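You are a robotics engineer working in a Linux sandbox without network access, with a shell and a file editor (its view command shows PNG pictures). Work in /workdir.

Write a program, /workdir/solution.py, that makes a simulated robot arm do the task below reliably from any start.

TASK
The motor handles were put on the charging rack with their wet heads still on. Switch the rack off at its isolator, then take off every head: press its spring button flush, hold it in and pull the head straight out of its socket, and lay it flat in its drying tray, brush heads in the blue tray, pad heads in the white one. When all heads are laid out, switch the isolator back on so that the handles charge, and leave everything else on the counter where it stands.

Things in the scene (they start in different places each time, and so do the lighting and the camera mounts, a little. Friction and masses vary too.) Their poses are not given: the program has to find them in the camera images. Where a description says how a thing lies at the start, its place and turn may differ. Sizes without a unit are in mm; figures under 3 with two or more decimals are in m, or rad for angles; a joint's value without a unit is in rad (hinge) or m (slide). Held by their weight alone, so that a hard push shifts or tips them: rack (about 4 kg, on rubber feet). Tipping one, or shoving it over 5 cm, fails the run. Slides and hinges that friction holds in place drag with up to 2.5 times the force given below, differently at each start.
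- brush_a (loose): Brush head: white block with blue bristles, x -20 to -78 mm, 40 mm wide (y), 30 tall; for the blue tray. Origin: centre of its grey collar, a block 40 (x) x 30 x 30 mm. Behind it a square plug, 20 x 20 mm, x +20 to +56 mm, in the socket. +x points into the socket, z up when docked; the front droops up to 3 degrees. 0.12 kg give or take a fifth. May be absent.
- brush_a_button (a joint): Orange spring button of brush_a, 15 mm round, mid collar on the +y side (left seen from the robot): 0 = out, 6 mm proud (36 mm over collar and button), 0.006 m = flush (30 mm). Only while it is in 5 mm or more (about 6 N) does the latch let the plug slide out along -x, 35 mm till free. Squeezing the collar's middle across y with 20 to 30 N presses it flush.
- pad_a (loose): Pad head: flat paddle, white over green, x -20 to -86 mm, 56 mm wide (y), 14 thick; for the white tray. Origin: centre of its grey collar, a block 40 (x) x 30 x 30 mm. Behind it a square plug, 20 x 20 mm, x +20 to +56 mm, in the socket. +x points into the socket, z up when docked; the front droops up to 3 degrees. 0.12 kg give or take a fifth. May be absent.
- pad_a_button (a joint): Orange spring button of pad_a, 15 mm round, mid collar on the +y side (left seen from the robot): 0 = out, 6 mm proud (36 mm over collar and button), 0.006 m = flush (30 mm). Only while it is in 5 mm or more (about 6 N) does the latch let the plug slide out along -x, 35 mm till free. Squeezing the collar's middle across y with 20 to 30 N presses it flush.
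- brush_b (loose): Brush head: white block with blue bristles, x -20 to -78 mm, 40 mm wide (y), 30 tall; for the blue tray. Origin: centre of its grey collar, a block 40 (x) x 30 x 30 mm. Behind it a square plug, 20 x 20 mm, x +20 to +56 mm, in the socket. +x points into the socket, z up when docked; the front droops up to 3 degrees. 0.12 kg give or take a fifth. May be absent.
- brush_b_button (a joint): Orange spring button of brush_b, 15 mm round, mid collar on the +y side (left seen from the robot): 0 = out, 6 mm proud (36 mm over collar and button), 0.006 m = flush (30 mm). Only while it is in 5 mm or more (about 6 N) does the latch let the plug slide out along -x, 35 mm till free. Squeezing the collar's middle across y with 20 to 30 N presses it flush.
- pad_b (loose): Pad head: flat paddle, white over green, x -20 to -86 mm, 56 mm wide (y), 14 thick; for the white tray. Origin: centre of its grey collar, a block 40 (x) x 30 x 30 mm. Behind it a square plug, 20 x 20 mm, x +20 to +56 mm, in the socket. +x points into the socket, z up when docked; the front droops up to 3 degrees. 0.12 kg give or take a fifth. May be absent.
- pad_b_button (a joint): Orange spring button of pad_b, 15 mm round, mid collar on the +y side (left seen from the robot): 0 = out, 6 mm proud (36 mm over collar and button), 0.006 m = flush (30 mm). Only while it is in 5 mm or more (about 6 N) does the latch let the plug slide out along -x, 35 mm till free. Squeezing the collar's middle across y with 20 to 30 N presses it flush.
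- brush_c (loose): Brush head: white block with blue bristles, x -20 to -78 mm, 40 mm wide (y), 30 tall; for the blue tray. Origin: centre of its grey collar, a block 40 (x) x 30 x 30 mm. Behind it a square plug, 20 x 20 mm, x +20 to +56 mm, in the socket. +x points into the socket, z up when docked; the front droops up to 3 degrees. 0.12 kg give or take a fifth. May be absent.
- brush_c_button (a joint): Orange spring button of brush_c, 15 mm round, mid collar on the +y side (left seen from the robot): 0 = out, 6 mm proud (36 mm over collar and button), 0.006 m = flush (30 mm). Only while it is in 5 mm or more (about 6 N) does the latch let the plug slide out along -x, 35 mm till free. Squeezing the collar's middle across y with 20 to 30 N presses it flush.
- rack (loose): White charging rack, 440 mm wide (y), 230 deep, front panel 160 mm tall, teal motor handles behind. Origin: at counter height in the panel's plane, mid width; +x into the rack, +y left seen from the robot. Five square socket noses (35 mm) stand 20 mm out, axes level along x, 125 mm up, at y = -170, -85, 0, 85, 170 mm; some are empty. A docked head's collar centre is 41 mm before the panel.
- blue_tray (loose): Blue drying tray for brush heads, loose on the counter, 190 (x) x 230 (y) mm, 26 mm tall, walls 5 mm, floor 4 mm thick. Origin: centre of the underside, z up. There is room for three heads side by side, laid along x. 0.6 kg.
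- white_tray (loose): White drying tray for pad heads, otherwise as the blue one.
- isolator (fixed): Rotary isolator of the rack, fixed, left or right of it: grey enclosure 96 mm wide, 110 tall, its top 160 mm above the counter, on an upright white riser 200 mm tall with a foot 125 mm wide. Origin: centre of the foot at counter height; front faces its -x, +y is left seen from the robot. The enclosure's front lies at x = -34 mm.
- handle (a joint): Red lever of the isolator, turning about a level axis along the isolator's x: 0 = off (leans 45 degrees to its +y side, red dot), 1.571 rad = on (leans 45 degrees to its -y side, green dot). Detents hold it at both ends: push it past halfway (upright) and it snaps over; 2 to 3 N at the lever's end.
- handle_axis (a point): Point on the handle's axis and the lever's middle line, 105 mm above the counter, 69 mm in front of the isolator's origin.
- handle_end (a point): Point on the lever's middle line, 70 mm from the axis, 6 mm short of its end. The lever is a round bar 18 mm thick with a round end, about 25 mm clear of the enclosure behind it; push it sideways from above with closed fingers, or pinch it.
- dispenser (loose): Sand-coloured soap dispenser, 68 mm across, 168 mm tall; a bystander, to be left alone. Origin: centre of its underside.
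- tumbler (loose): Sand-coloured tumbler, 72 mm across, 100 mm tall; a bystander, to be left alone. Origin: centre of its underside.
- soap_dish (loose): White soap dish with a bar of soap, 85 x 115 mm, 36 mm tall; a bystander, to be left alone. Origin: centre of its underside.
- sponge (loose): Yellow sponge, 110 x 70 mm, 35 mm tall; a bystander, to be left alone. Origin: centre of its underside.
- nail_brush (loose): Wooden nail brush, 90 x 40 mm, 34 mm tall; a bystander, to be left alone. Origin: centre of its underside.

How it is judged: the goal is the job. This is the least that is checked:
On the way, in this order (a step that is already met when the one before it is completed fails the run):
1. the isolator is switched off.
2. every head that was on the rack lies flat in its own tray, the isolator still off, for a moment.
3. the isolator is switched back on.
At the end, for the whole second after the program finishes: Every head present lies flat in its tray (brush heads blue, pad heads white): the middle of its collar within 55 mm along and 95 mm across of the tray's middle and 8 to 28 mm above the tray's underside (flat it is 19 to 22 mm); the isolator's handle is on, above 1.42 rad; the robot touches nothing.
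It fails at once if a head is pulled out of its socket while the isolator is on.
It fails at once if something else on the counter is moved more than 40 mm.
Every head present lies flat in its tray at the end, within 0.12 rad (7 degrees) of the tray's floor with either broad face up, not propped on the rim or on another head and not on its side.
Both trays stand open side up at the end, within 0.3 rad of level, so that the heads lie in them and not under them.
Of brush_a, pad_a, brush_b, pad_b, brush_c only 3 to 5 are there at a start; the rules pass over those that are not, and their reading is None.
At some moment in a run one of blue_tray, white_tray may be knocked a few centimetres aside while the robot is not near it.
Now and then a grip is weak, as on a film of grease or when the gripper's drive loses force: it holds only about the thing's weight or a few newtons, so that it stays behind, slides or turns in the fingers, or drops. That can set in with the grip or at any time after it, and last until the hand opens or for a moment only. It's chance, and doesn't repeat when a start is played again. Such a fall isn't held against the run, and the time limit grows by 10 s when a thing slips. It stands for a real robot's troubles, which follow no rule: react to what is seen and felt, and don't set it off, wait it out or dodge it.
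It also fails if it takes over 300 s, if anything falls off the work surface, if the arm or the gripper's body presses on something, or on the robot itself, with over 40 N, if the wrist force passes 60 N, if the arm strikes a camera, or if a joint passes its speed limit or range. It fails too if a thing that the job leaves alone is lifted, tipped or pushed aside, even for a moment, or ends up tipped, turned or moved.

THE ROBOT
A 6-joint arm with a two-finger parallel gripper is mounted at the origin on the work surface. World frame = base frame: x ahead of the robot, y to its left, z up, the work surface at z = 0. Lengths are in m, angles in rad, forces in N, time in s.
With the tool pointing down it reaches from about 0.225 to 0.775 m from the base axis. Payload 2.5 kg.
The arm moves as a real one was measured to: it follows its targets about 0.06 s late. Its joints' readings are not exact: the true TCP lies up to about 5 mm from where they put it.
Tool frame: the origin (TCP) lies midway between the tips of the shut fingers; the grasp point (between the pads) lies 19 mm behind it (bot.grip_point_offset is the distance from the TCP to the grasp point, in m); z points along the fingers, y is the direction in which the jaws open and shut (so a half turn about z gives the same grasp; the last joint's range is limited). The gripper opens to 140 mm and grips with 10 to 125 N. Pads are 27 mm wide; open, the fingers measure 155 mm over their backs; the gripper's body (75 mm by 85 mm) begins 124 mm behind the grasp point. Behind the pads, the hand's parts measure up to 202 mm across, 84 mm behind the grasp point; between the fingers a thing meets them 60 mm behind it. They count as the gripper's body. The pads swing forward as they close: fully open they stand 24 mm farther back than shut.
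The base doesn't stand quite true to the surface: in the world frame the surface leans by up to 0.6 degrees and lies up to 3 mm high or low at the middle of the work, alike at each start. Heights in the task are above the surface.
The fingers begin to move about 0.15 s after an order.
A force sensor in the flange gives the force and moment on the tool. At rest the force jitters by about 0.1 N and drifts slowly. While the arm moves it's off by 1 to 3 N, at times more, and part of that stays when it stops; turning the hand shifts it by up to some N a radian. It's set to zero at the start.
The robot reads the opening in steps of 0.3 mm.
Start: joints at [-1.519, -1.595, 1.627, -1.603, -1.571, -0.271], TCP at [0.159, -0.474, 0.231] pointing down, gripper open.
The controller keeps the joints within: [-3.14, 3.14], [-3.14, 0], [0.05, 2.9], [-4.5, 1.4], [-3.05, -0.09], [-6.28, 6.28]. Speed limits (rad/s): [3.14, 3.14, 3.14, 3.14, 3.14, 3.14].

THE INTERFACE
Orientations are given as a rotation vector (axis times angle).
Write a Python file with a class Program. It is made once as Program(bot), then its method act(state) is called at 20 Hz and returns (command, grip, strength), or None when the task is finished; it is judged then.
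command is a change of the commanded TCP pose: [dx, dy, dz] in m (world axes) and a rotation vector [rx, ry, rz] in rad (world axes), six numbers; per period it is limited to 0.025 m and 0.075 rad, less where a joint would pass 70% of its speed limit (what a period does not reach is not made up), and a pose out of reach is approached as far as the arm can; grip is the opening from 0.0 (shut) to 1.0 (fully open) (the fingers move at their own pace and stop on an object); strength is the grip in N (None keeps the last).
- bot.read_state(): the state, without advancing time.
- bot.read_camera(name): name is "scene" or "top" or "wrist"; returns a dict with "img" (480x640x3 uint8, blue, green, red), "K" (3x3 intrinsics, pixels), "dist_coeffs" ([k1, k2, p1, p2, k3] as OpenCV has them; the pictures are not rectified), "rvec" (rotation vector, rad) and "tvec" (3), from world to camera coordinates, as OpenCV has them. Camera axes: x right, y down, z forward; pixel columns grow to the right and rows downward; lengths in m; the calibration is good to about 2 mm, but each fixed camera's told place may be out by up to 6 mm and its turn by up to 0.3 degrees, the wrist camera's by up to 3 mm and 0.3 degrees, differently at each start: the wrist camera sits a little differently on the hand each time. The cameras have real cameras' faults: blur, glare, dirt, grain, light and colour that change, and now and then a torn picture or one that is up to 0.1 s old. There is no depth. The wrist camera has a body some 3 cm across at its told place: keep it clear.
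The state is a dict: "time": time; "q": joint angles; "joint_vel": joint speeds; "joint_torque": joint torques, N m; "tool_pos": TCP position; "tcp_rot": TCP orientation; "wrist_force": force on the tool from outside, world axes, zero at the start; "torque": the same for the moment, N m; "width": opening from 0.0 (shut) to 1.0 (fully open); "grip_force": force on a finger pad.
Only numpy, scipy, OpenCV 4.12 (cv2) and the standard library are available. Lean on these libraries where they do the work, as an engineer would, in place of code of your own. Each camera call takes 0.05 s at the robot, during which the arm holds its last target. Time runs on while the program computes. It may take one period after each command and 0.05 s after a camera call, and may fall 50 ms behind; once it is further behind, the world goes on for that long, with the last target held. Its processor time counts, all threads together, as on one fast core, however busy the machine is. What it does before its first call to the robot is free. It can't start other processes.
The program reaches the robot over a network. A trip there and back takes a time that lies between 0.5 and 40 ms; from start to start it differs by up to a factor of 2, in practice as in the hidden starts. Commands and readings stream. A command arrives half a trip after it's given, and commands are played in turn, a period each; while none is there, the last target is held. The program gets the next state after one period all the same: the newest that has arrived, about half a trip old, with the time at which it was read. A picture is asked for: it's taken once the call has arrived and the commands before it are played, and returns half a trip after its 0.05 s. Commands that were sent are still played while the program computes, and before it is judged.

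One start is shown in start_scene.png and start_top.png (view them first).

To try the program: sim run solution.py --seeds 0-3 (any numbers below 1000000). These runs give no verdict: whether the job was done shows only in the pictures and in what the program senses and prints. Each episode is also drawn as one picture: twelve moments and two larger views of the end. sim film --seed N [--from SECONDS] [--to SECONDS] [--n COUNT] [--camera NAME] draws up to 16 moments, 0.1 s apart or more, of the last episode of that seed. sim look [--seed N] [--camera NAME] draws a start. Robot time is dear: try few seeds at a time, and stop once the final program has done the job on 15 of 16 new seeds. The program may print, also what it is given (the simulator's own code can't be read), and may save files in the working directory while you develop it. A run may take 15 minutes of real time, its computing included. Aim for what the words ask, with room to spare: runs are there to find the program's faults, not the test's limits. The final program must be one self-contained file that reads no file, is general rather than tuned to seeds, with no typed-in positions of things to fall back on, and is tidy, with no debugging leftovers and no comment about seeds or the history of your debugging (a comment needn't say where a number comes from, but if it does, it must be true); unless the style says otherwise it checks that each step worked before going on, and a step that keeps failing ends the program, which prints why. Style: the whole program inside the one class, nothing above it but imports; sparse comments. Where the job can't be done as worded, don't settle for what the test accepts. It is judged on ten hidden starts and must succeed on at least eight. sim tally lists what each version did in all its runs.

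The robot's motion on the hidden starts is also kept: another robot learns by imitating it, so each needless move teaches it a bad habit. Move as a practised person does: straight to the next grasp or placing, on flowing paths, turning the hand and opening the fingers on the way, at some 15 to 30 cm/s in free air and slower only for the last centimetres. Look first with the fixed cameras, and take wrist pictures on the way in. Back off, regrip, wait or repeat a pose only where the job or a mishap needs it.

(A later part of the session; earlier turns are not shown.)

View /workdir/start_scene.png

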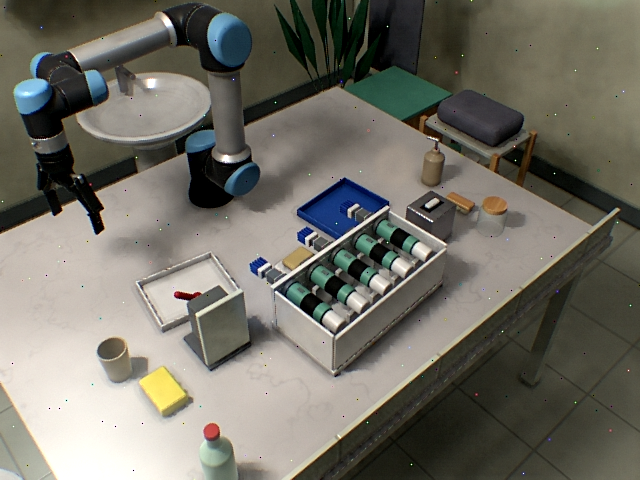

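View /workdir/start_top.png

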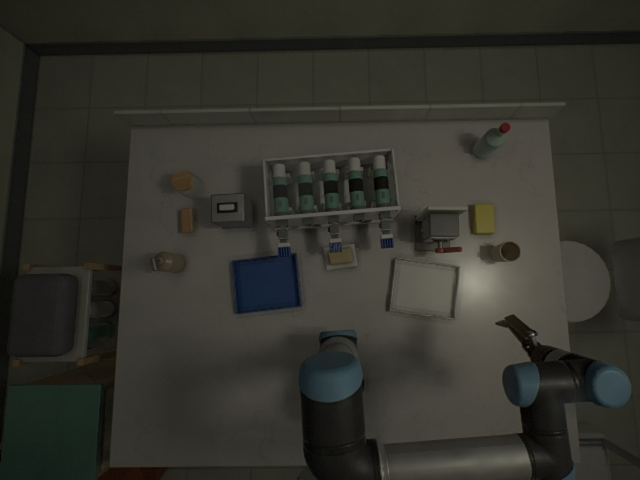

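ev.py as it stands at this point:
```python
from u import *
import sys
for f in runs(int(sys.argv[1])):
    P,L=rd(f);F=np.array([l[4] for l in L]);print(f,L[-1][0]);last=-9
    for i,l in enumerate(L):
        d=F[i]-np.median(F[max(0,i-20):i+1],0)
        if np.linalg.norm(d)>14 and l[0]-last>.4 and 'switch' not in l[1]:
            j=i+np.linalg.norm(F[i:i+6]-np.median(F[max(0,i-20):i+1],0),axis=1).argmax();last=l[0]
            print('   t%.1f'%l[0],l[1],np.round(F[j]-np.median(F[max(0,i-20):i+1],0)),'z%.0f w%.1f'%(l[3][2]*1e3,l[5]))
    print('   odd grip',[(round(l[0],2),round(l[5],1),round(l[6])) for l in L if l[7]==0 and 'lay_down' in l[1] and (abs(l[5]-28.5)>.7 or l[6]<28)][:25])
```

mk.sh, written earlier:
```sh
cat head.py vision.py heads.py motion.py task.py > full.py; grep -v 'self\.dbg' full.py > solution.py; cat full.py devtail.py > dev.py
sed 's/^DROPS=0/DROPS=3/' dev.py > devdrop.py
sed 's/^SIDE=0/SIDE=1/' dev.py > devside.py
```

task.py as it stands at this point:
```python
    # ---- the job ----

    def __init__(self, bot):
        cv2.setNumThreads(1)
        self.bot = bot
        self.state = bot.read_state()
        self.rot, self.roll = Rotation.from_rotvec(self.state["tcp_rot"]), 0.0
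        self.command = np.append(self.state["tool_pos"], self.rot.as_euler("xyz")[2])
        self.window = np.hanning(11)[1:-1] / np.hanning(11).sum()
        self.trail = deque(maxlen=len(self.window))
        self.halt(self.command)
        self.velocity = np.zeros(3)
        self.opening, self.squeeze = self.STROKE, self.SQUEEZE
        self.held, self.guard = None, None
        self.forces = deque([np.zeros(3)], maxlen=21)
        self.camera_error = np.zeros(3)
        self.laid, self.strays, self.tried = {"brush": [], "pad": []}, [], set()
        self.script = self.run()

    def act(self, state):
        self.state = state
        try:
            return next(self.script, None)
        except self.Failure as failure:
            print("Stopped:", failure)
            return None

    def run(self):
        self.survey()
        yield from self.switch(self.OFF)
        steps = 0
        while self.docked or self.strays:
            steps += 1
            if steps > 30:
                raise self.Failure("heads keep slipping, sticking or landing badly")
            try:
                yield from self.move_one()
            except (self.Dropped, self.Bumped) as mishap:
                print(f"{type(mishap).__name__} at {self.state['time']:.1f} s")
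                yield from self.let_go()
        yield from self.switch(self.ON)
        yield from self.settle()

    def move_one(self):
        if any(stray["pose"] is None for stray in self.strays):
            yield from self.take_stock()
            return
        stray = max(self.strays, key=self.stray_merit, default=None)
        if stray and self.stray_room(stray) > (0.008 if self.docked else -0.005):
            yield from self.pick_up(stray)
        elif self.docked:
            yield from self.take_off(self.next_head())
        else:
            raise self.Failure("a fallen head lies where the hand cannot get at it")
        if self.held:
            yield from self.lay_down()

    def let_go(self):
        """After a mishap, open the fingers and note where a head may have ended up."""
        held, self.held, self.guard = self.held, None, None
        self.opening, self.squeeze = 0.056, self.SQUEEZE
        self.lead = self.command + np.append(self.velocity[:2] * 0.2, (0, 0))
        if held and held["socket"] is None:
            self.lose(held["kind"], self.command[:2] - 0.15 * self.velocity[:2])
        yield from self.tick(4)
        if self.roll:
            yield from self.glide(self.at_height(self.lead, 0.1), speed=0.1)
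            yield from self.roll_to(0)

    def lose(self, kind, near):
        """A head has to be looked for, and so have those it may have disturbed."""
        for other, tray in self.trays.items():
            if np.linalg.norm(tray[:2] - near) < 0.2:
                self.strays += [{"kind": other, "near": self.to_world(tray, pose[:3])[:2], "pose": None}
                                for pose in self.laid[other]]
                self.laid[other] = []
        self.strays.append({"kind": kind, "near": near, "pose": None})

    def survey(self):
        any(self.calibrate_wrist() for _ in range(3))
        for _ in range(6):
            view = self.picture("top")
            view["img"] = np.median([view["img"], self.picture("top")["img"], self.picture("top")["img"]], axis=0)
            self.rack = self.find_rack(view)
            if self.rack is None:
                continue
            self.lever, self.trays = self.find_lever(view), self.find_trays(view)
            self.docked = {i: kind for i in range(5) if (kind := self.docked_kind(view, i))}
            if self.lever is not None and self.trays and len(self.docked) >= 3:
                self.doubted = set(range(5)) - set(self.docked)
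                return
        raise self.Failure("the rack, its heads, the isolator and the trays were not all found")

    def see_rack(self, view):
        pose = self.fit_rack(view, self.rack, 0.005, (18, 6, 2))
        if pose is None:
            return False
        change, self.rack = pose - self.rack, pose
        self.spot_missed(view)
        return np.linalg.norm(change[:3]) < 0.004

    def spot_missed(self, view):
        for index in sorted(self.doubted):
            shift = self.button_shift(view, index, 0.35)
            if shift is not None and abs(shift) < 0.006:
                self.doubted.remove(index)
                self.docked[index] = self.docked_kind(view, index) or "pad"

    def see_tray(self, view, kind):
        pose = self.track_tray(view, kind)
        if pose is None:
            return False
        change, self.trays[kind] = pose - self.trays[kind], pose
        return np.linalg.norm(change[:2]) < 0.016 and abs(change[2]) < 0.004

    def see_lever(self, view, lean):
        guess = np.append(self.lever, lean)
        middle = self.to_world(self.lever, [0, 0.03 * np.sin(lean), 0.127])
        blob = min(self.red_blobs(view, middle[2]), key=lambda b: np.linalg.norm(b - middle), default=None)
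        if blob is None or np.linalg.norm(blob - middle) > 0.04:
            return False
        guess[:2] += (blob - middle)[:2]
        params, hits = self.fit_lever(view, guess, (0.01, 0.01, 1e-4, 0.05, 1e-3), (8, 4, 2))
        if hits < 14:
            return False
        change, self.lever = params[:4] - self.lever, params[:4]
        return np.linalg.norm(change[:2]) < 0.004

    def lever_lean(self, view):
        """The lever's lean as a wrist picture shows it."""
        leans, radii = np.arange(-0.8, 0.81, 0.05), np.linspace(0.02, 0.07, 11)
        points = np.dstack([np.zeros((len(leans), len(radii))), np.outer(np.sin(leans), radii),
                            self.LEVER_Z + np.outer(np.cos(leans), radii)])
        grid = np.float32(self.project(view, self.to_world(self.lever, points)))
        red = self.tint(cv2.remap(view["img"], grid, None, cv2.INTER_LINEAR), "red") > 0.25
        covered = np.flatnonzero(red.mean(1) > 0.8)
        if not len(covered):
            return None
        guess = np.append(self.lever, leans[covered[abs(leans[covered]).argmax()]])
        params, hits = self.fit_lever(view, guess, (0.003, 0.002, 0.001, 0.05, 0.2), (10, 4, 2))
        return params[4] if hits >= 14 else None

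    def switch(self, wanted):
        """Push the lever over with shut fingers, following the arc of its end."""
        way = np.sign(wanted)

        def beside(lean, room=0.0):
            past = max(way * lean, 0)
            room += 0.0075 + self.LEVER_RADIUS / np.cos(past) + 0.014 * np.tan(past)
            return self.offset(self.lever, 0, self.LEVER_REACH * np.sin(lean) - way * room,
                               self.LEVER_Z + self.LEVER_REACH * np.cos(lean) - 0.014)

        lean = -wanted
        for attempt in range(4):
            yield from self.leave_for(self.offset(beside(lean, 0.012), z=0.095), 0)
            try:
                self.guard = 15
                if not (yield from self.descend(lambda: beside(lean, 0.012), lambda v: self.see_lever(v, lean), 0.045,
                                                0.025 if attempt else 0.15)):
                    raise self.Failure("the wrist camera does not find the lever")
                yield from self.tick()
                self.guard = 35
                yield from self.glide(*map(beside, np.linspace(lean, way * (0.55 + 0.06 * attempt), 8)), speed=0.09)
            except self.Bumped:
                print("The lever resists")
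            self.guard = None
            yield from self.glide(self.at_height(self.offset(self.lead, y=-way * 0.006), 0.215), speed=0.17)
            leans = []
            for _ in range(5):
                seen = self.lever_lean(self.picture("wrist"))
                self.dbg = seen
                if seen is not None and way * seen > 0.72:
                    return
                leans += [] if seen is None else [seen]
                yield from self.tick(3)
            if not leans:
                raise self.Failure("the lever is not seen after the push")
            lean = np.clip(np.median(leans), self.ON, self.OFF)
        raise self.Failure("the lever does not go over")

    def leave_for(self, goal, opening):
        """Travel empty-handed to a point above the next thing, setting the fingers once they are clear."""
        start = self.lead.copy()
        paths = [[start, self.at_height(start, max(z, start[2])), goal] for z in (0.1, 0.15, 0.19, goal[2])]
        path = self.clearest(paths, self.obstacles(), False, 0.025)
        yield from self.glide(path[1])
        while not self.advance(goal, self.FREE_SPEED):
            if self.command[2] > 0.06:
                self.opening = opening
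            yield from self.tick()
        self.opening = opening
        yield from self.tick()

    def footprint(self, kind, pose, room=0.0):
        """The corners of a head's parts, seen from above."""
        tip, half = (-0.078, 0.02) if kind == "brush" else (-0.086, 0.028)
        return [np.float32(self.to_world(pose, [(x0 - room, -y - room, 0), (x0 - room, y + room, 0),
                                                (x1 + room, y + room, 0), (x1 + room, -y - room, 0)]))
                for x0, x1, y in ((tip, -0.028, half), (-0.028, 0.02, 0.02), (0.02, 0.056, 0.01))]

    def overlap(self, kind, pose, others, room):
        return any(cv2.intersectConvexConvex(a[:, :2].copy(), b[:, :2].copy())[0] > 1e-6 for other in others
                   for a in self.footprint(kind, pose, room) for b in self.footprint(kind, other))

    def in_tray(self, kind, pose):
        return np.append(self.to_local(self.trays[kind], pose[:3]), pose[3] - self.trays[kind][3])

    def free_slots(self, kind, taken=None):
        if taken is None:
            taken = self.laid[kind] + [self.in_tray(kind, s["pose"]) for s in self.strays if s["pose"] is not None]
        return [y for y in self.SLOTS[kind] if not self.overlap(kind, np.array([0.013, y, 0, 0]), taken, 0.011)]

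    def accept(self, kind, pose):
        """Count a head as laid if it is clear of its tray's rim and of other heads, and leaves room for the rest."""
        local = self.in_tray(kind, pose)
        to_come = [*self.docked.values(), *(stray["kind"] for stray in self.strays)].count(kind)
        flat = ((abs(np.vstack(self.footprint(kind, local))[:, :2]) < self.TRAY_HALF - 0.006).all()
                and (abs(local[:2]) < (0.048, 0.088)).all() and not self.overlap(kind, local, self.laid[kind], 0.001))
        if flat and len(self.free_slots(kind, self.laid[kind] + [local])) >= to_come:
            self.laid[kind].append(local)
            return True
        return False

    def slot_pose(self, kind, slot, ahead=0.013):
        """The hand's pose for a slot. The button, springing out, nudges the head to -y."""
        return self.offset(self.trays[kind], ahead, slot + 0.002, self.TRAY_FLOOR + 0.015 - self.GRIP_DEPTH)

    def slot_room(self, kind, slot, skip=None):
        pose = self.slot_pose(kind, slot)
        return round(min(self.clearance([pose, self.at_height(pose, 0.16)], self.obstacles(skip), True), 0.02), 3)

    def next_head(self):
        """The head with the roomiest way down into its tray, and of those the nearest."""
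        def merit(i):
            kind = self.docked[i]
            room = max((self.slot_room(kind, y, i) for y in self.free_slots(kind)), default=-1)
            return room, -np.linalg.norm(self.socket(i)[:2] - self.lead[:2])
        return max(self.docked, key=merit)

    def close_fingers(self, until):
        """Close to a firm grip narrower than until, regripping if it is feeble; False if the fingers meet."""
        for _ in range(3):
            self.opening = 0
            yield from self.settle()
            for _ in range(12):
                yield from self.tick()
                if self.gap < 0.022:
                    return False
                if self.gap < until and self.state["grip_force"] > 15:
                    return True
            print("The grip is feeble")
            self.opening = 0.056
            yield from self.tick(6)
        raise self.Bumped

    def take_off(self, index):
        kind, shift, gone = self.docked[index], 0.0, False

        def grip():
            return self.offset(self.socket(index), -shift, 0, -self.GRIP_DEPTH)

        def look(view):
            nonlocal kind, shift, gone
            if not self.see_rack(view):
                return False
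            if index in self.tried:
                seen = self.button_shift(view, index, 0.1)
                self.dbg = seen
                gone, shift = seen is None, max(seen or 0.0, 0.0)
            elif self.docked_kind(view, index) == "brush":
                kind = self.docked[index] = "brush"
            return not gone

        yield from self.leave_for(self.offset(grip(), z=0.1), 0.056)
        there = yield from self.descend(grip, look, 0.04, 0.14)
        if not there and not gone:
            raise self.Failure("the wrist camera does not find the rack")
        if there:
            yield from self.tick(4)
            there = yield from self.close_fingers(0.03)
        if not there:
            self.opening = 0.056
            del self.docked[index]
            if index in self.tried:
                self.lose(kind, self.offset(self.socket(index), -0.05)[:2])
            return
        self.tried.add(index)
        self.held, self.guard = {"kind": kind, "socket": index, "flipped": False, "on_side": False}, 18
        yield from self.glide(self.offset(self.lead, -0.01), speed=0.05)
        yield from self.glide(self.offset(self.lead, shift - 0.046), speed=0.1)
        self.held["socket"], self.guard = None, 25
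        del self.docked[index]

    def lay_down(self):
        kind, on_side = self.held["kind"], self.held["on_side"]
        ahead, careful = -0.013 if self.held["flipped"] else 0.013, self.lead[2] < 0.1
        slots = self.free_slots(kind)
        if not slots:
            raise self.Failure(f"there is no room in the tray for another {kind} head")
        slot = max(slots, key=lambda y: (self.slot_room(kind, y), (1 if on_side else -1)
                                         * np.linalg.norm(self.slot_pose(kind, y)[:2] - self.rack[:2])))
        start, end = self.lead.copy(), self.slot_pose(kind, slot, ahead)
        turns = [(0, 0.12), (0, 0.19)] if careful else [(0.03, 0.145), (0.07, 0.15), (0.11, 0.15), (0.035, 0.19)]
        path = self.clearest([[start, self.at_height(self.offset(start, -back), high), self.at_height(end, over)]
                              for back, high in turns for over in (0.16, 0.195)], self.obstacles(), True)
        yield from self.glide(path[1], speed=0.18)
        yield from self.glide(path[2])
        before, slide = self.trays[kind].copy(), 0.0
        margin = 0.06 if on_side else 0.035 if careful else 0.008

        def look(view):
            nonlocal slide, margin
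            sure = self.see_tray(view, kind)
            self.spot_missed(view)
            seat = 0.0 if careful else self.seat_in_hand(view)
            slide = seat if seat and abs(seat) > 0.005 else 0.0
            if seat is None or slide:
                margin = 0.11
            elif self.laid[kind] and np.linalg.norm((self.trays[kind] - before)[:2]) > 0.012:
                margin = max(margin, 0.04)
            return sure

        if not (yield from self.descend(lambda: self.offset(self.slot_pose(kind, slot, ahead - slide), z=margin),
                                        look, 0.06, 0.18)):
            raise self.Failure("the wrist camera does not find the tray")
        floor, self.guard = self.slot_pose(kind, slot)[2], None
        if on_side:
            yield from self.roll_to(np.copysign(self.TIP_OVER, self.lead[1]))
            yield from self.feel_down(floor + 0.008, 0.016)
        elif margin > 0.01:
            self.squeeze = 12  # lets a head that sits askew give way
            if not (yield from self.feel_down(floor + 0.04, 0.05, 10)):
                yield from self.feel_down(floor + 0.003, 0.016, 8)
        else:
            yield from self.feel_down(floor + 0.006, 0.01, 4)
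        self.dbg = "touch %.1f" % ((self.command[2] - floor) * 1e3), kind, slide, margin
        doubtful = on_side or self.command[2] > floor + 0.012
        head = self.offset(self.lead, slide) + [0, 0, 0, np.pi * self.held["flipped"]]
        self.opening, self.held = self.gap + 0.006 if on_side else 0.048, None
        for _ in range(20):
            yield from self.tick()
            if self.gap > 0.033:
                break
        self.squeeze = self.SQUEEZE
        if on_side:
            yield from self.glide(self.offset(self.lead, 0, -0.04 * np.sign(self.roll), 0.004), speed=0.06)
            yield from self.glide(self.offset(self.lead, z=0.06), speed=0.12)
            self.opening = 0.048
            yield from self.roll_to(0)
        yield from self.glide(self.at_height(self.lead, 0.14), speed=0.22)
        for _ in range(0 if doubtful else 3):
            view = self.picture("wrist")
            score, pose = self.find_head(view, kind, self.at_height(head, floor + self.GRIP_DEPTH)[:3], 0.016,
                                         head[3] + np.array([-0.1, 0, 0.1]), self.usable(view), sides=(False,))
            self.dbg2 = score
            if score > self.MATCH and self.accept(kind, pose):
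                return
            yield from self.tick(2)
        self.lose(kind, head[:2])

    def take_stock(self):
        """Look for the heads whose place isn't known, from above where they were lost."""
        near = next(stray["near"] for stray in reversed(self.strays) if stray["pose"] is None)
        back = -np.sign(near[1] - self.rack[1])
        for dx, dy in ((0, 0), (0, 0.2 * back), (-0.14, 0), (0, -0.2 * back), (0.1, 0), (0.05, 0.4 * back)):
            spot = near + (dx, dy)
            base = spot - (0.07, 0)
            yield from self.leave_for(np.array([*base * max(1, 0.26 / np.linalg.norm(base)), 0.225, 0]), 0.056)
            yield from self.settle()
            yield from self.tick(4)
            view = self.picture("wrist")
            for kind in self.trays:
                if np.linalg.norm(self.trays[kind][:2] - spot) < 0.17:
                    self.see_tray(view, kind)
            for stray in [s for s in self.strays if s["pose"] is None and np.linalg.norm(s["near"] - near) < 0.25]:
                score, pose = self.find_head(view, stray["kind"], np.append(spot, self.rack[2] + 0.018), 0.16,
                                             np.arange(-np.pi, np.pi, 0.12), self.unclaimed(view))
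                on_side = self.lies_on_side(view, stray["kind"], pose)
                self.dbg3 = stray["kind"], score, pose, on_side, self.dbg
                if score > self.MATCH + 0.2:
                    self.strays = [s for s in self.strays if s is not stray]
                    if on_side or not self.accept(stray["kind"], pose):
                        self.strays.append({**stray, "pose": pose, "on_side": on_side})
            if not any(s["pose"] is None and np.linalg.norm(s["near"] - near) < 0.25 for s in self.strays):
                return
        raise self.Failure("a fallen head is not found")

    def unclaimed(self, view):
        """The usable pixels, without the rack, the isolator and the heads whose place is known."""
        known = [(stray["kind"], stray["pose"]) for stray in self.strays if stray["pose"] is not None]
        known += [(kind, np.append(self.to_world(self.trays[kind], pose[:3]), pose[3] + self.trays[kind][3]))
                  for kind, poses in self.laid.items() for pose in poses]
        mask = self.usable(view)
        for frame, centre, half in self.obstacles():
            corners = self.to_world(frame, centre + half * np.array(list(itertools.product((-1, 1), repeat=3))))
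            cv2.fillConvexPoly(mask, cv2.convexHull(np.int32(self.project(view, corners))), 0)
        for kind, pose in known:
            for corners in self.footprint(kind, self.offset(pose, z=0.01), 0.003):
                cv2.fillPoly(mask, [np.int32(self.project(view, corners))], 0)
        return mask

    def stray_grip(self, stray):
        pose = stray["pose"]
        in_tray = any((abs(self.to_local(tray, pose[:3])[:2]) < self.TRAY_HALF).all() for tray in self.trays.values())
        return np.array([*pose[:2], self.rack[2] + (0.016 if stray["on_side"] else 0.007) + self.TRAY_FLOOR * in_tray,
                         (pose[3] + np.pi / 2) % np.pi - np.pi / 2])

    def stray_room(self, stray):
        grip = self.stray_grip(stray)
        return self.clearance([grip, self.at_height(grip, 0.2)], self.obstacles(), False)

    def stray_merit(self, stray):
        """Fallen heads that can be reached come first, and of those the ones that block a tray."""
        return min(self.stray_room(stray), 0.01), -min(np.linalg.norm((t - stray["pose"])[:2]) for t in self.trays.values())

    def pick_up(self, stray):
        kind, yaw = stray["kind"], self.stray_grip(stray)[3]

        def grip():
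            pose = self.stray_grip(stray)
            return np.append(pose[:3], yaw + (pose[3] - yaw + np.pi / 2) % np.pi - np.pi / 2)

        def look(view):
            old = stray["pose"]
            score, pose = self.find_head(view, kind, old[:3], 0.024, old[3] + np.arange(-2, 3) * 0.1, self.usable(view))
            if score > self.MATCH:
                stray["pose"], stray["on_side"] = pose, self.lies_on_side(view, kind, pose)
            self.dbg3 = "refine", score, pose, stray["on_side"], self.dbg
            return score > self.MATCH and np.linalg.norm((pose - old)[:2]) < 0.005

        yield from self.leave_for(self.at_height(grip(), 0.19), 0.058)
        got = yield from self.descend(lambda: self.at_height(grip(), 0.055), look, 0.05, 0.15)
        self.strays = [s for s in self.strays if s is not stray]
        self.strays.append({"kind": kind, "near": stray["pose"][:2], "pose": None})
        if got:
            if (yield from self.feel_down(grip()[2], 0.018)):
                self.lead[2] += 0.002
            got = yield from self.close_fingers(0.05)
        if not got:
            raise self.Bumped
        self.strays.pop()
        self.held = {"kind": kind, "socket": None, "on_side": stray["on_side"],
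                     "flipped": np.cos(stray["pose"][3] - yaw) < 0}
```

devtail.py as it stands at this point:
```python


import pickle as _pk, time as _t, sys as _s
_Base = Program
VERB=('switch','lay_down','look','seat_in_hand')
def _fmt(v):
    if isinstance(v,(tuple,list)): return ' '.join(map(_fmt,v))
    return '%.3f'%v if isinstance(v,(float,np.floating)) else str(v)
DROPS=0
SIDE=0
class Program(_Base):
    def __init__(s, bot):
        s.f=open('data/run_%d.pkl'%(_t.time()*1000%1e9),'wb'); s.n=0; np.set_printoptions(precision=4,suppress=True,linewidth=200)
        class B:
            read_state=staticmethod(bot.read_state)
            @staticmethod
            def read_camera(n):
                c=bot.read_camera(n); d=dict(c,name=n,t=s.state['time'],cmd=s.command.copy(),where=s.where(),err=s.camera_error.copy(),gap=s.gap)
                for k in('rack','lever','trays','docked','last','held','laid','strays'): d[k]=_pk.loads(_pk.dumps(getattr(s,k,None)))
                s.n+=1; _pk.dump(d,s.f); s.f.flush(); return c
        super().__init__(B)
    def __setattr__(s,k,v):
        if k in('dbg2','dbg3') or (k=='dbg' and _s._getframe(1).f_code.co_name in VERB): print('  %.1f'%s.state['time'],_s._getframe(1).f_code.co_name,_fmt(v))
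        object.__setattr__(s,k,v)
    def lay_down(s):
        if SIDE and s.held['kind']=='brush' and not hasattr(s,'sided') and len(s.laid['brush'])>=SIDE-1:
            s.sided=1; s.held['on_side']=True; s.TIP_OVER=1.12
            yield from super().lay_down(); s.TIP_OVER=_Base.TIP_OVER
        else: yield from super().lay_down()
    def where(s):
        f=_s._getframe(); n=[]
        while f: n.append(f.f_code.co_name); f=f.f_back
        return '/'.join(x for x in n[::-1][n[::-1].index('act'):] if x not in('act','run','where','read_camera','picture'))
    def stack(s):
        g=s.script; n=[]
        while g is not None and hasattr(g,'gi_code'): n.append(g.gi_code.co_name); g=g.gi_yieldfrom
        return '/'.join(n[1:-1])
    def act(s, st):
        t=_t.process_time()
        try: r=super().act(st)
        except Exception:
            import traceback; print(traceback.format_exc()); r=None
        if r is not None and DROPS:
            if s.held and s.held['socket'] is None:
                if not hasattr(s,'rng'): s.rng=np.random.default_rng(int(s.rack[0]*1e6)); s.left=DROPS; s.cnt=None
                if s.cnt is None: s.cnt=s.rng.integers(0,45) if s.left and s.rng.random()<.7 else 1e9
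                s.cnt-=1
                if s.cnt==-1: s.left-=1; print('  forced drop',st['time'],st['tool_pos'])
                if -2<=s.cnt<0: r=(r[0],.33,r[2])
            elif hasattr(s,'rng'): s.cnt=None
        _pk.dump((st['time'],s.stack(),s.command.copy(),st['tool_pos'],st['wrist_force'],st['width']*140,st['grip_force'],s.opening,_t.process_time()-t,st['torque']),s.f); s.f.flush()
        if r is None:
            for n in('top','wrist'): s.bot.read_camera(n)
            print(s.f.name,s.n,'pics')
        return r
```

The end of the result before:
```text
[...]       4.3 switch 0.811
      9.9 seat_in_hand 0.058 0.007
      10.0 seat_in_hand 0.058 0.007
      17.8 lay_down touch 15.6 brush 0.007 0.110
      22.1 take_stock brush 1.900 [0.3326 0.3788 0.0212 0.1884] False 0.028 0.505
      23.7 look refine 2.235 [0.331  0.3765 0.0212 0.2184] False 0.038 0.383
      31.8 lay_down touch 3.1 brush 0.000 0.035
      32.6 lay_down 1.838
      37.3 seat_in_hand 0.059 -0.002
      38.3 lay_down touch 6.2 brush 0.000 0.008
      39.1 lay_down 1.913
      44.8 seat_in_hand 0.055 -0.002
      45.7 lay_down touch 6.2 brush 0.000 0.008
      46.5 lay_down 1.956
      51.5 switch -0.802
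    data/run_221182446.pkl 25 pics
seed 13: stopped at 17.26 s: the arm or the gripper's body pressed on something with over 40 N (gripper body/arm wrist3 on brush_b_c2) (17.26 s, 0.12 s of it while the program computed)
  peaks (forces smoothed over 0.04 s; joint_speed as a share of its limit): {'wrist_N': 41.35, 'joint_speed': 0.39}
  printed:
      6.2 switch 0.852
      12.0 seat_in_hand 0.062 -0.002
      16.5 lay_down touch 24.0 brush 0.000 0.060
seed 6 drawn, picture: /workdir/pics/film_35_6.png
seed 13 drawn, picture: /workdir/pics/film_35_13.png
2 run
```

```bash
cd /workdir; python3 - <<'E'
def rep(a,b):
    global s
    assert a in s,a
    s=s.replace(a,b)
s=open('task.py').read()
rep('''        stray = max(self.strays, key=self.stray_merit, default=None)
''','''        stray = max(filter(self.is_due, self.strays), key=self.stray_merit, default=None)
''')
rep('''    def stray_room(''','''    def is_due(self, stray):
        """Rolling the hand needs an empty rack, so a head on its side waits unless it is in the way."""
        return (not stray["on_side"] or not self.docked
                or any(len(self.free_slots(kind)) < [*self.docked.values()].count(kind) for kind in self.trays))

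    def stray_room(''')
a=s.index("    def lay_down");b=s.index("    def take_stock")
s=s[:a]+'''    def lay_down(self):
        kind, on_side, flipped = self.held["kind"], self.held["on_side"], self.held["flipped"]
        ahead, fallen, tip = -0.013 if flipped else 0.013, self.lead[2] < 0.1, on_side and not self.docked
        slots = self.free_slots(kind)
        if not slots:
            raise self.Failure(f"there is no room in the tray for another {kind} head")
        slot = max(slots, key=lambda y: (self.slot_room(kind, y), (1 if on_side else -1)
                                         * np.linalg.norm(self.slot_pose(kind, y)[:2] - self.rack[:2])))
        start, end = self.lead.copy(), self.slot_pose(kind, slot, ahead)
        turns = [(0, 0.12), (0, 0.19)] if fallen else [(0.03, 0.145), (0.07, 0.15), (0.11, 0.15), (0.035, 0.19)]
        path = self.clearest([[start, self.at_height(self.offset(start, -back), high), self.at_height(end, over)]
                              for back, high in turns for over in (0.16, 0.195)], self.obstacles(), True)
        yield from self.glide(path[1], speed=0.18)
        yield from self.glide(path[2])

        # The margin is the height from which the hand feels its way down.
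        before, slide, margin = self.trays[kind].copy(), 0.0, 0.06 if tip else 0.035 if fallen else 0.008

        def look(view):
            nonlocal slide, margin
            sure = self.see_tray(view, kind)
            self.spot_missed(view)
            seat = 0.0 if fallen else self.seat_in_hand(view)
            if seat is None or seat < -0.005:
                margin = 0.11
            elif seat > 0.005:
                slide, margin = seat, max(margin, 0.02)
            if self.laid[kind] and np.linalg.norm((self.trays[kind] - before)[:2]) > 0.012:
                margin = max(margin, 0.04)
            return sure

        if not (yield from self.descend(lambda: self.offset(self.slot_pose(kind, slot, ahead - slide), z=margin),
                                        look, 0.06, 0.18)):
            raise self.Failure("the wrist camera does not find the tray")
        floor, self.guard = self.slot_pose(kind, slot)[2], None
        yield from self.tip_over(floor) if tip else self.set_down(floor, margin > 0.01)
        self.dbg = "touch %.1f" % ((self.command[2] - floor) * 1e3), kind, slide, margin
        doubtful = on_side or self.command[2] > floor + 0.012
        head = self.at_height(self.offset(self.lead, slide), floor + self.GRIP_DEPTH) + [0, 0, 0, np.pi * flipped]
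        yield from self.glide(self.at_height(self.lead, 0.14), speed=0.22)
        for _ in range(0 if doubtful else 3):
            view = self.picture("wrist")
            score, pose = self.find_head(view, kind, head[:3], 0.016, head[3] + np.array([-0.1, 0, 0.1]),
                                         self.usable(view), sides=(False,))
            self.dbg2 = score
            if score > self.MATCH and self.accept(kind, pose):
                return
            yield from self.tick(2)
        self.lose(kind, head[:2])

    def set_down(self, floor, unsure):
        if unsure:
            self.squeeze = 12  # lets a head that sits askew give way
            if self.lead[2] < floor + 0.045 or not (yield from self.feel_down(floor + 0.04, 0.05, 10)):
                yield from self.feel_down(floor + 0.005, 0.018, 8)
        else:
            yield from self.feel_down(floor + 0.006, 0.01, 4)
        self.opening, self.held = 0.048, None
        for _ in range(20):
            yield from self.tick()
            if self.gap > 0.033:
                break
        self.squeeze = self.SQUEEZE

    def tip_over(self, floor):
        """Stand a head on its edge, past its balance, and draw the lower finger out from under it."""
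        yield from self.roll_to(np.copysign(self.TIP_OVER, self.lead[1]))
        yield from self.feel_down(floor + 0.008, 0.016)
        self.opening, self.held = self.gap + 0.006, None
        yield from self.tick(6)
        yield from self.glide(self.offset(self.lead, 0, -0.04 * np.sign(self.roll), 0.004), speed=0.06)
        yield from self.glide(self.offset(self.lead, z=0.06), speed=0.12)
        self.opening = 0.048
        yield from self.roll_to(0)

'''+s[b:]
open('task.py','w').write(s)
s=open('devtail.py').read()
rep("s.TIP_OVER=1.12\n            yield from super().lay_down(); s.TIP_OVER=_Base.TIP_OVER","s.TIP_OVER=1.12; k=s.docked; s.docked={}\n            yield from super().lay_down(); s.TIP_OVER=_Base.TIP_OVER; s.docked=k")
rep("len(s.laid['brush'])>=SIDE-1","(len(s.docked)<=1)")
open('devtail.py','w').write(s)
E
sh mk.sh; sim run dev.py --seeds 16-19; python3 ev.py 4
```

```text
seed 16: ran (48.08 s, 0.12 s of it while the program computed)
  peaks (forces smoothed over 0.04 s; joint_speed as a share of its limit): {'wrist_N': 11.64, 'joint_speed': 0.3}
  printed:
      6.1 switch 0.854
      10.1 seat_in_hand 0.060 0.000
      11.2 lay_down touch 7.0 pad 0.000 0.008
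      11.8 lay_down 1.979
      17.1 seat_in_hand 0.062 -0.002
      18.5 lay_down touch 6.0 brush 0.000 0.008
      19.1 lay_down 2.302
      23.5 seat_in_hand 0.062 -0.002
      23.7 seat_in_hand 0.062 -0.002
      23.9 seat_in_hand 0.062 -0.002
      24.9 lay_down touch 6.0 brush 0.000 0.008
      25.5 lay_down 2.248
      31.1 seat_in_hand 0.055 0.001
      32.5 lay_down touch 6.0 pad 0.000 0.008
      33.0 lay_down 1.864
      38.7 seat_in_hand 0.062 -0.002
      39.8 lay_down touch 8.5 brush 0.000 0.008
      40.4 lay_down 2.202
      46.2 switch -0.824
    data/run_221301661.pkl 30 pics
seed 17: ran (37.16 s, 0.08 s of it while the program computed)
  peaks (forces smoothed over 0.04 s; joint_speed as a share of its limit): {'wrist_N': 12.22, 'joint_speed': 0.43}
  printed:
      5.9 switch 0.856
      9.9 seat_in_hand 0.062 -0.001
      11.0 lay_down touch 7.1 pad 0.000 0.008
      11.6 lay_down 1.824
      16.1 seat_in_hand 0.062 -0.001
      17.2 lay_down touch 6.0 pad 0.000 0.008
      17.8 lay_down 1.670
      22.6 seat_in_hand 0.062 -0.002
      23.8 lay_down touch 6.0 brush 0.000 0.008
      24.4 lay_down 2.324
      28.6 seat_in_hand 0.062 -0.003
      29.8 lay_down touch 6.9 brush 0.000 0.008
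      30.4 lay_down 2.285
      35.2 switch -0.811
    data/run_221301662.pkl 26 pics
seed 18: ran (49.52 s)
  peaks (forces smoothed over 0.04 s; joint_speed as a share of its limit): {'wrist_N': 18.97, 'joint_speed': 0.3}
  printed:
      5.9 switch 0.838
      11.4 seat_in_hand 0.059 0.004
      11.6 seat_in_hand 0.056 0.004
      13.0 lay_down touch 6.0 brush 0.000 0.008
      13.6 lay_down 2.191
      18.7 seat_in_hand 0.054 -0.002
      20.1 lay_down touch 6.0 pad 0.000 0.008
      20.7 lay_down 1.576
      25.0 seat_in_hand 0.056 -0.001
      26.2 lay_down touch 6.8 pad 0.000 0.008
      26.8 lay_down 1.662
      32.4 seat_in_hand 0.062 -0.003
      33.8 lay_down touch 6.0 brush 0.000 0.008
      34.4 lay_down 2.066
      40.0 seat_in_hand 0.061 -0.003
      41.2 lay_down touch 6.0 brush 0.000 0.008
      41.8 lay_down 2.100
      47.6 switch -0.818
    data/run_221301992.pkl 28 pics
seed 19: ran (43.18 s, 1.59 s of it while the program computed)
  peaks (forces smoothed over 0.04 s; joint_speed as a share of its limit): {'wrist_N': 13.28, 'joint_speed': 0.39}
  printed:
      6.2 switch 0.836
      10.1 seat_in_hand 0.053 -0.001
      11.3 lay_down touch 6.0 pad 0.000 0.008
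      11.9 lay_down 1.978
      17.2 seat_in_hand 0.062 -0.002
      17.4 seat_in_hand 0.062 -0.002
      18.8 lay_down touch 7.2 brush 0.000 0.008
      19.4 lay_down 2.268
      24.5 seat_in_hand 0.062 -0.003
      25.6 lay_down touch 12.2 brush 0.000 0.008
      27.2 take_stock brush 2.336 [ 0.3252 -0.3106  0.0188 -0.2016] False 0.016 0.461
      27.2 take_stock brush 2.307 [ 0.3126 -0.3735  0.0188 -0.2016] False 0.025 0.569
      34.5 seat_in_hand 0.051 -0.003
      37.2 lay_down touch 5.0 pad 0.000 0.040
      37.8 lay_down 1.917
      41.2 switch -0.821
    data/run_221301663.pkl 25 pics
seed 16 drawn, picture: /workdir/pics/film_39_16.png
seed 17 drawn, picture: /workdir/pics/film_39_17.png
seed 18 drawn, picture: /workdir/pics/film_39_18.png
seed 19 drawn, picture: /workdir/pics/film_39_19.png
4 run
data/run_221301662.pkl 35.7083
   odd grip []
data/run_221301663.pkl 41.7083
   odd grip [(23.06, 29.3, 17)]
data/run_221301661.pkl 46.625
   odd grip []
data/run_221301992.pkl 48.0583
   t12.8 move_one/lay_down/lay_down/set_down [-2.  5. 20.] z21 w28.2
   odd grip [(9.18, 29.3, 16)]
```

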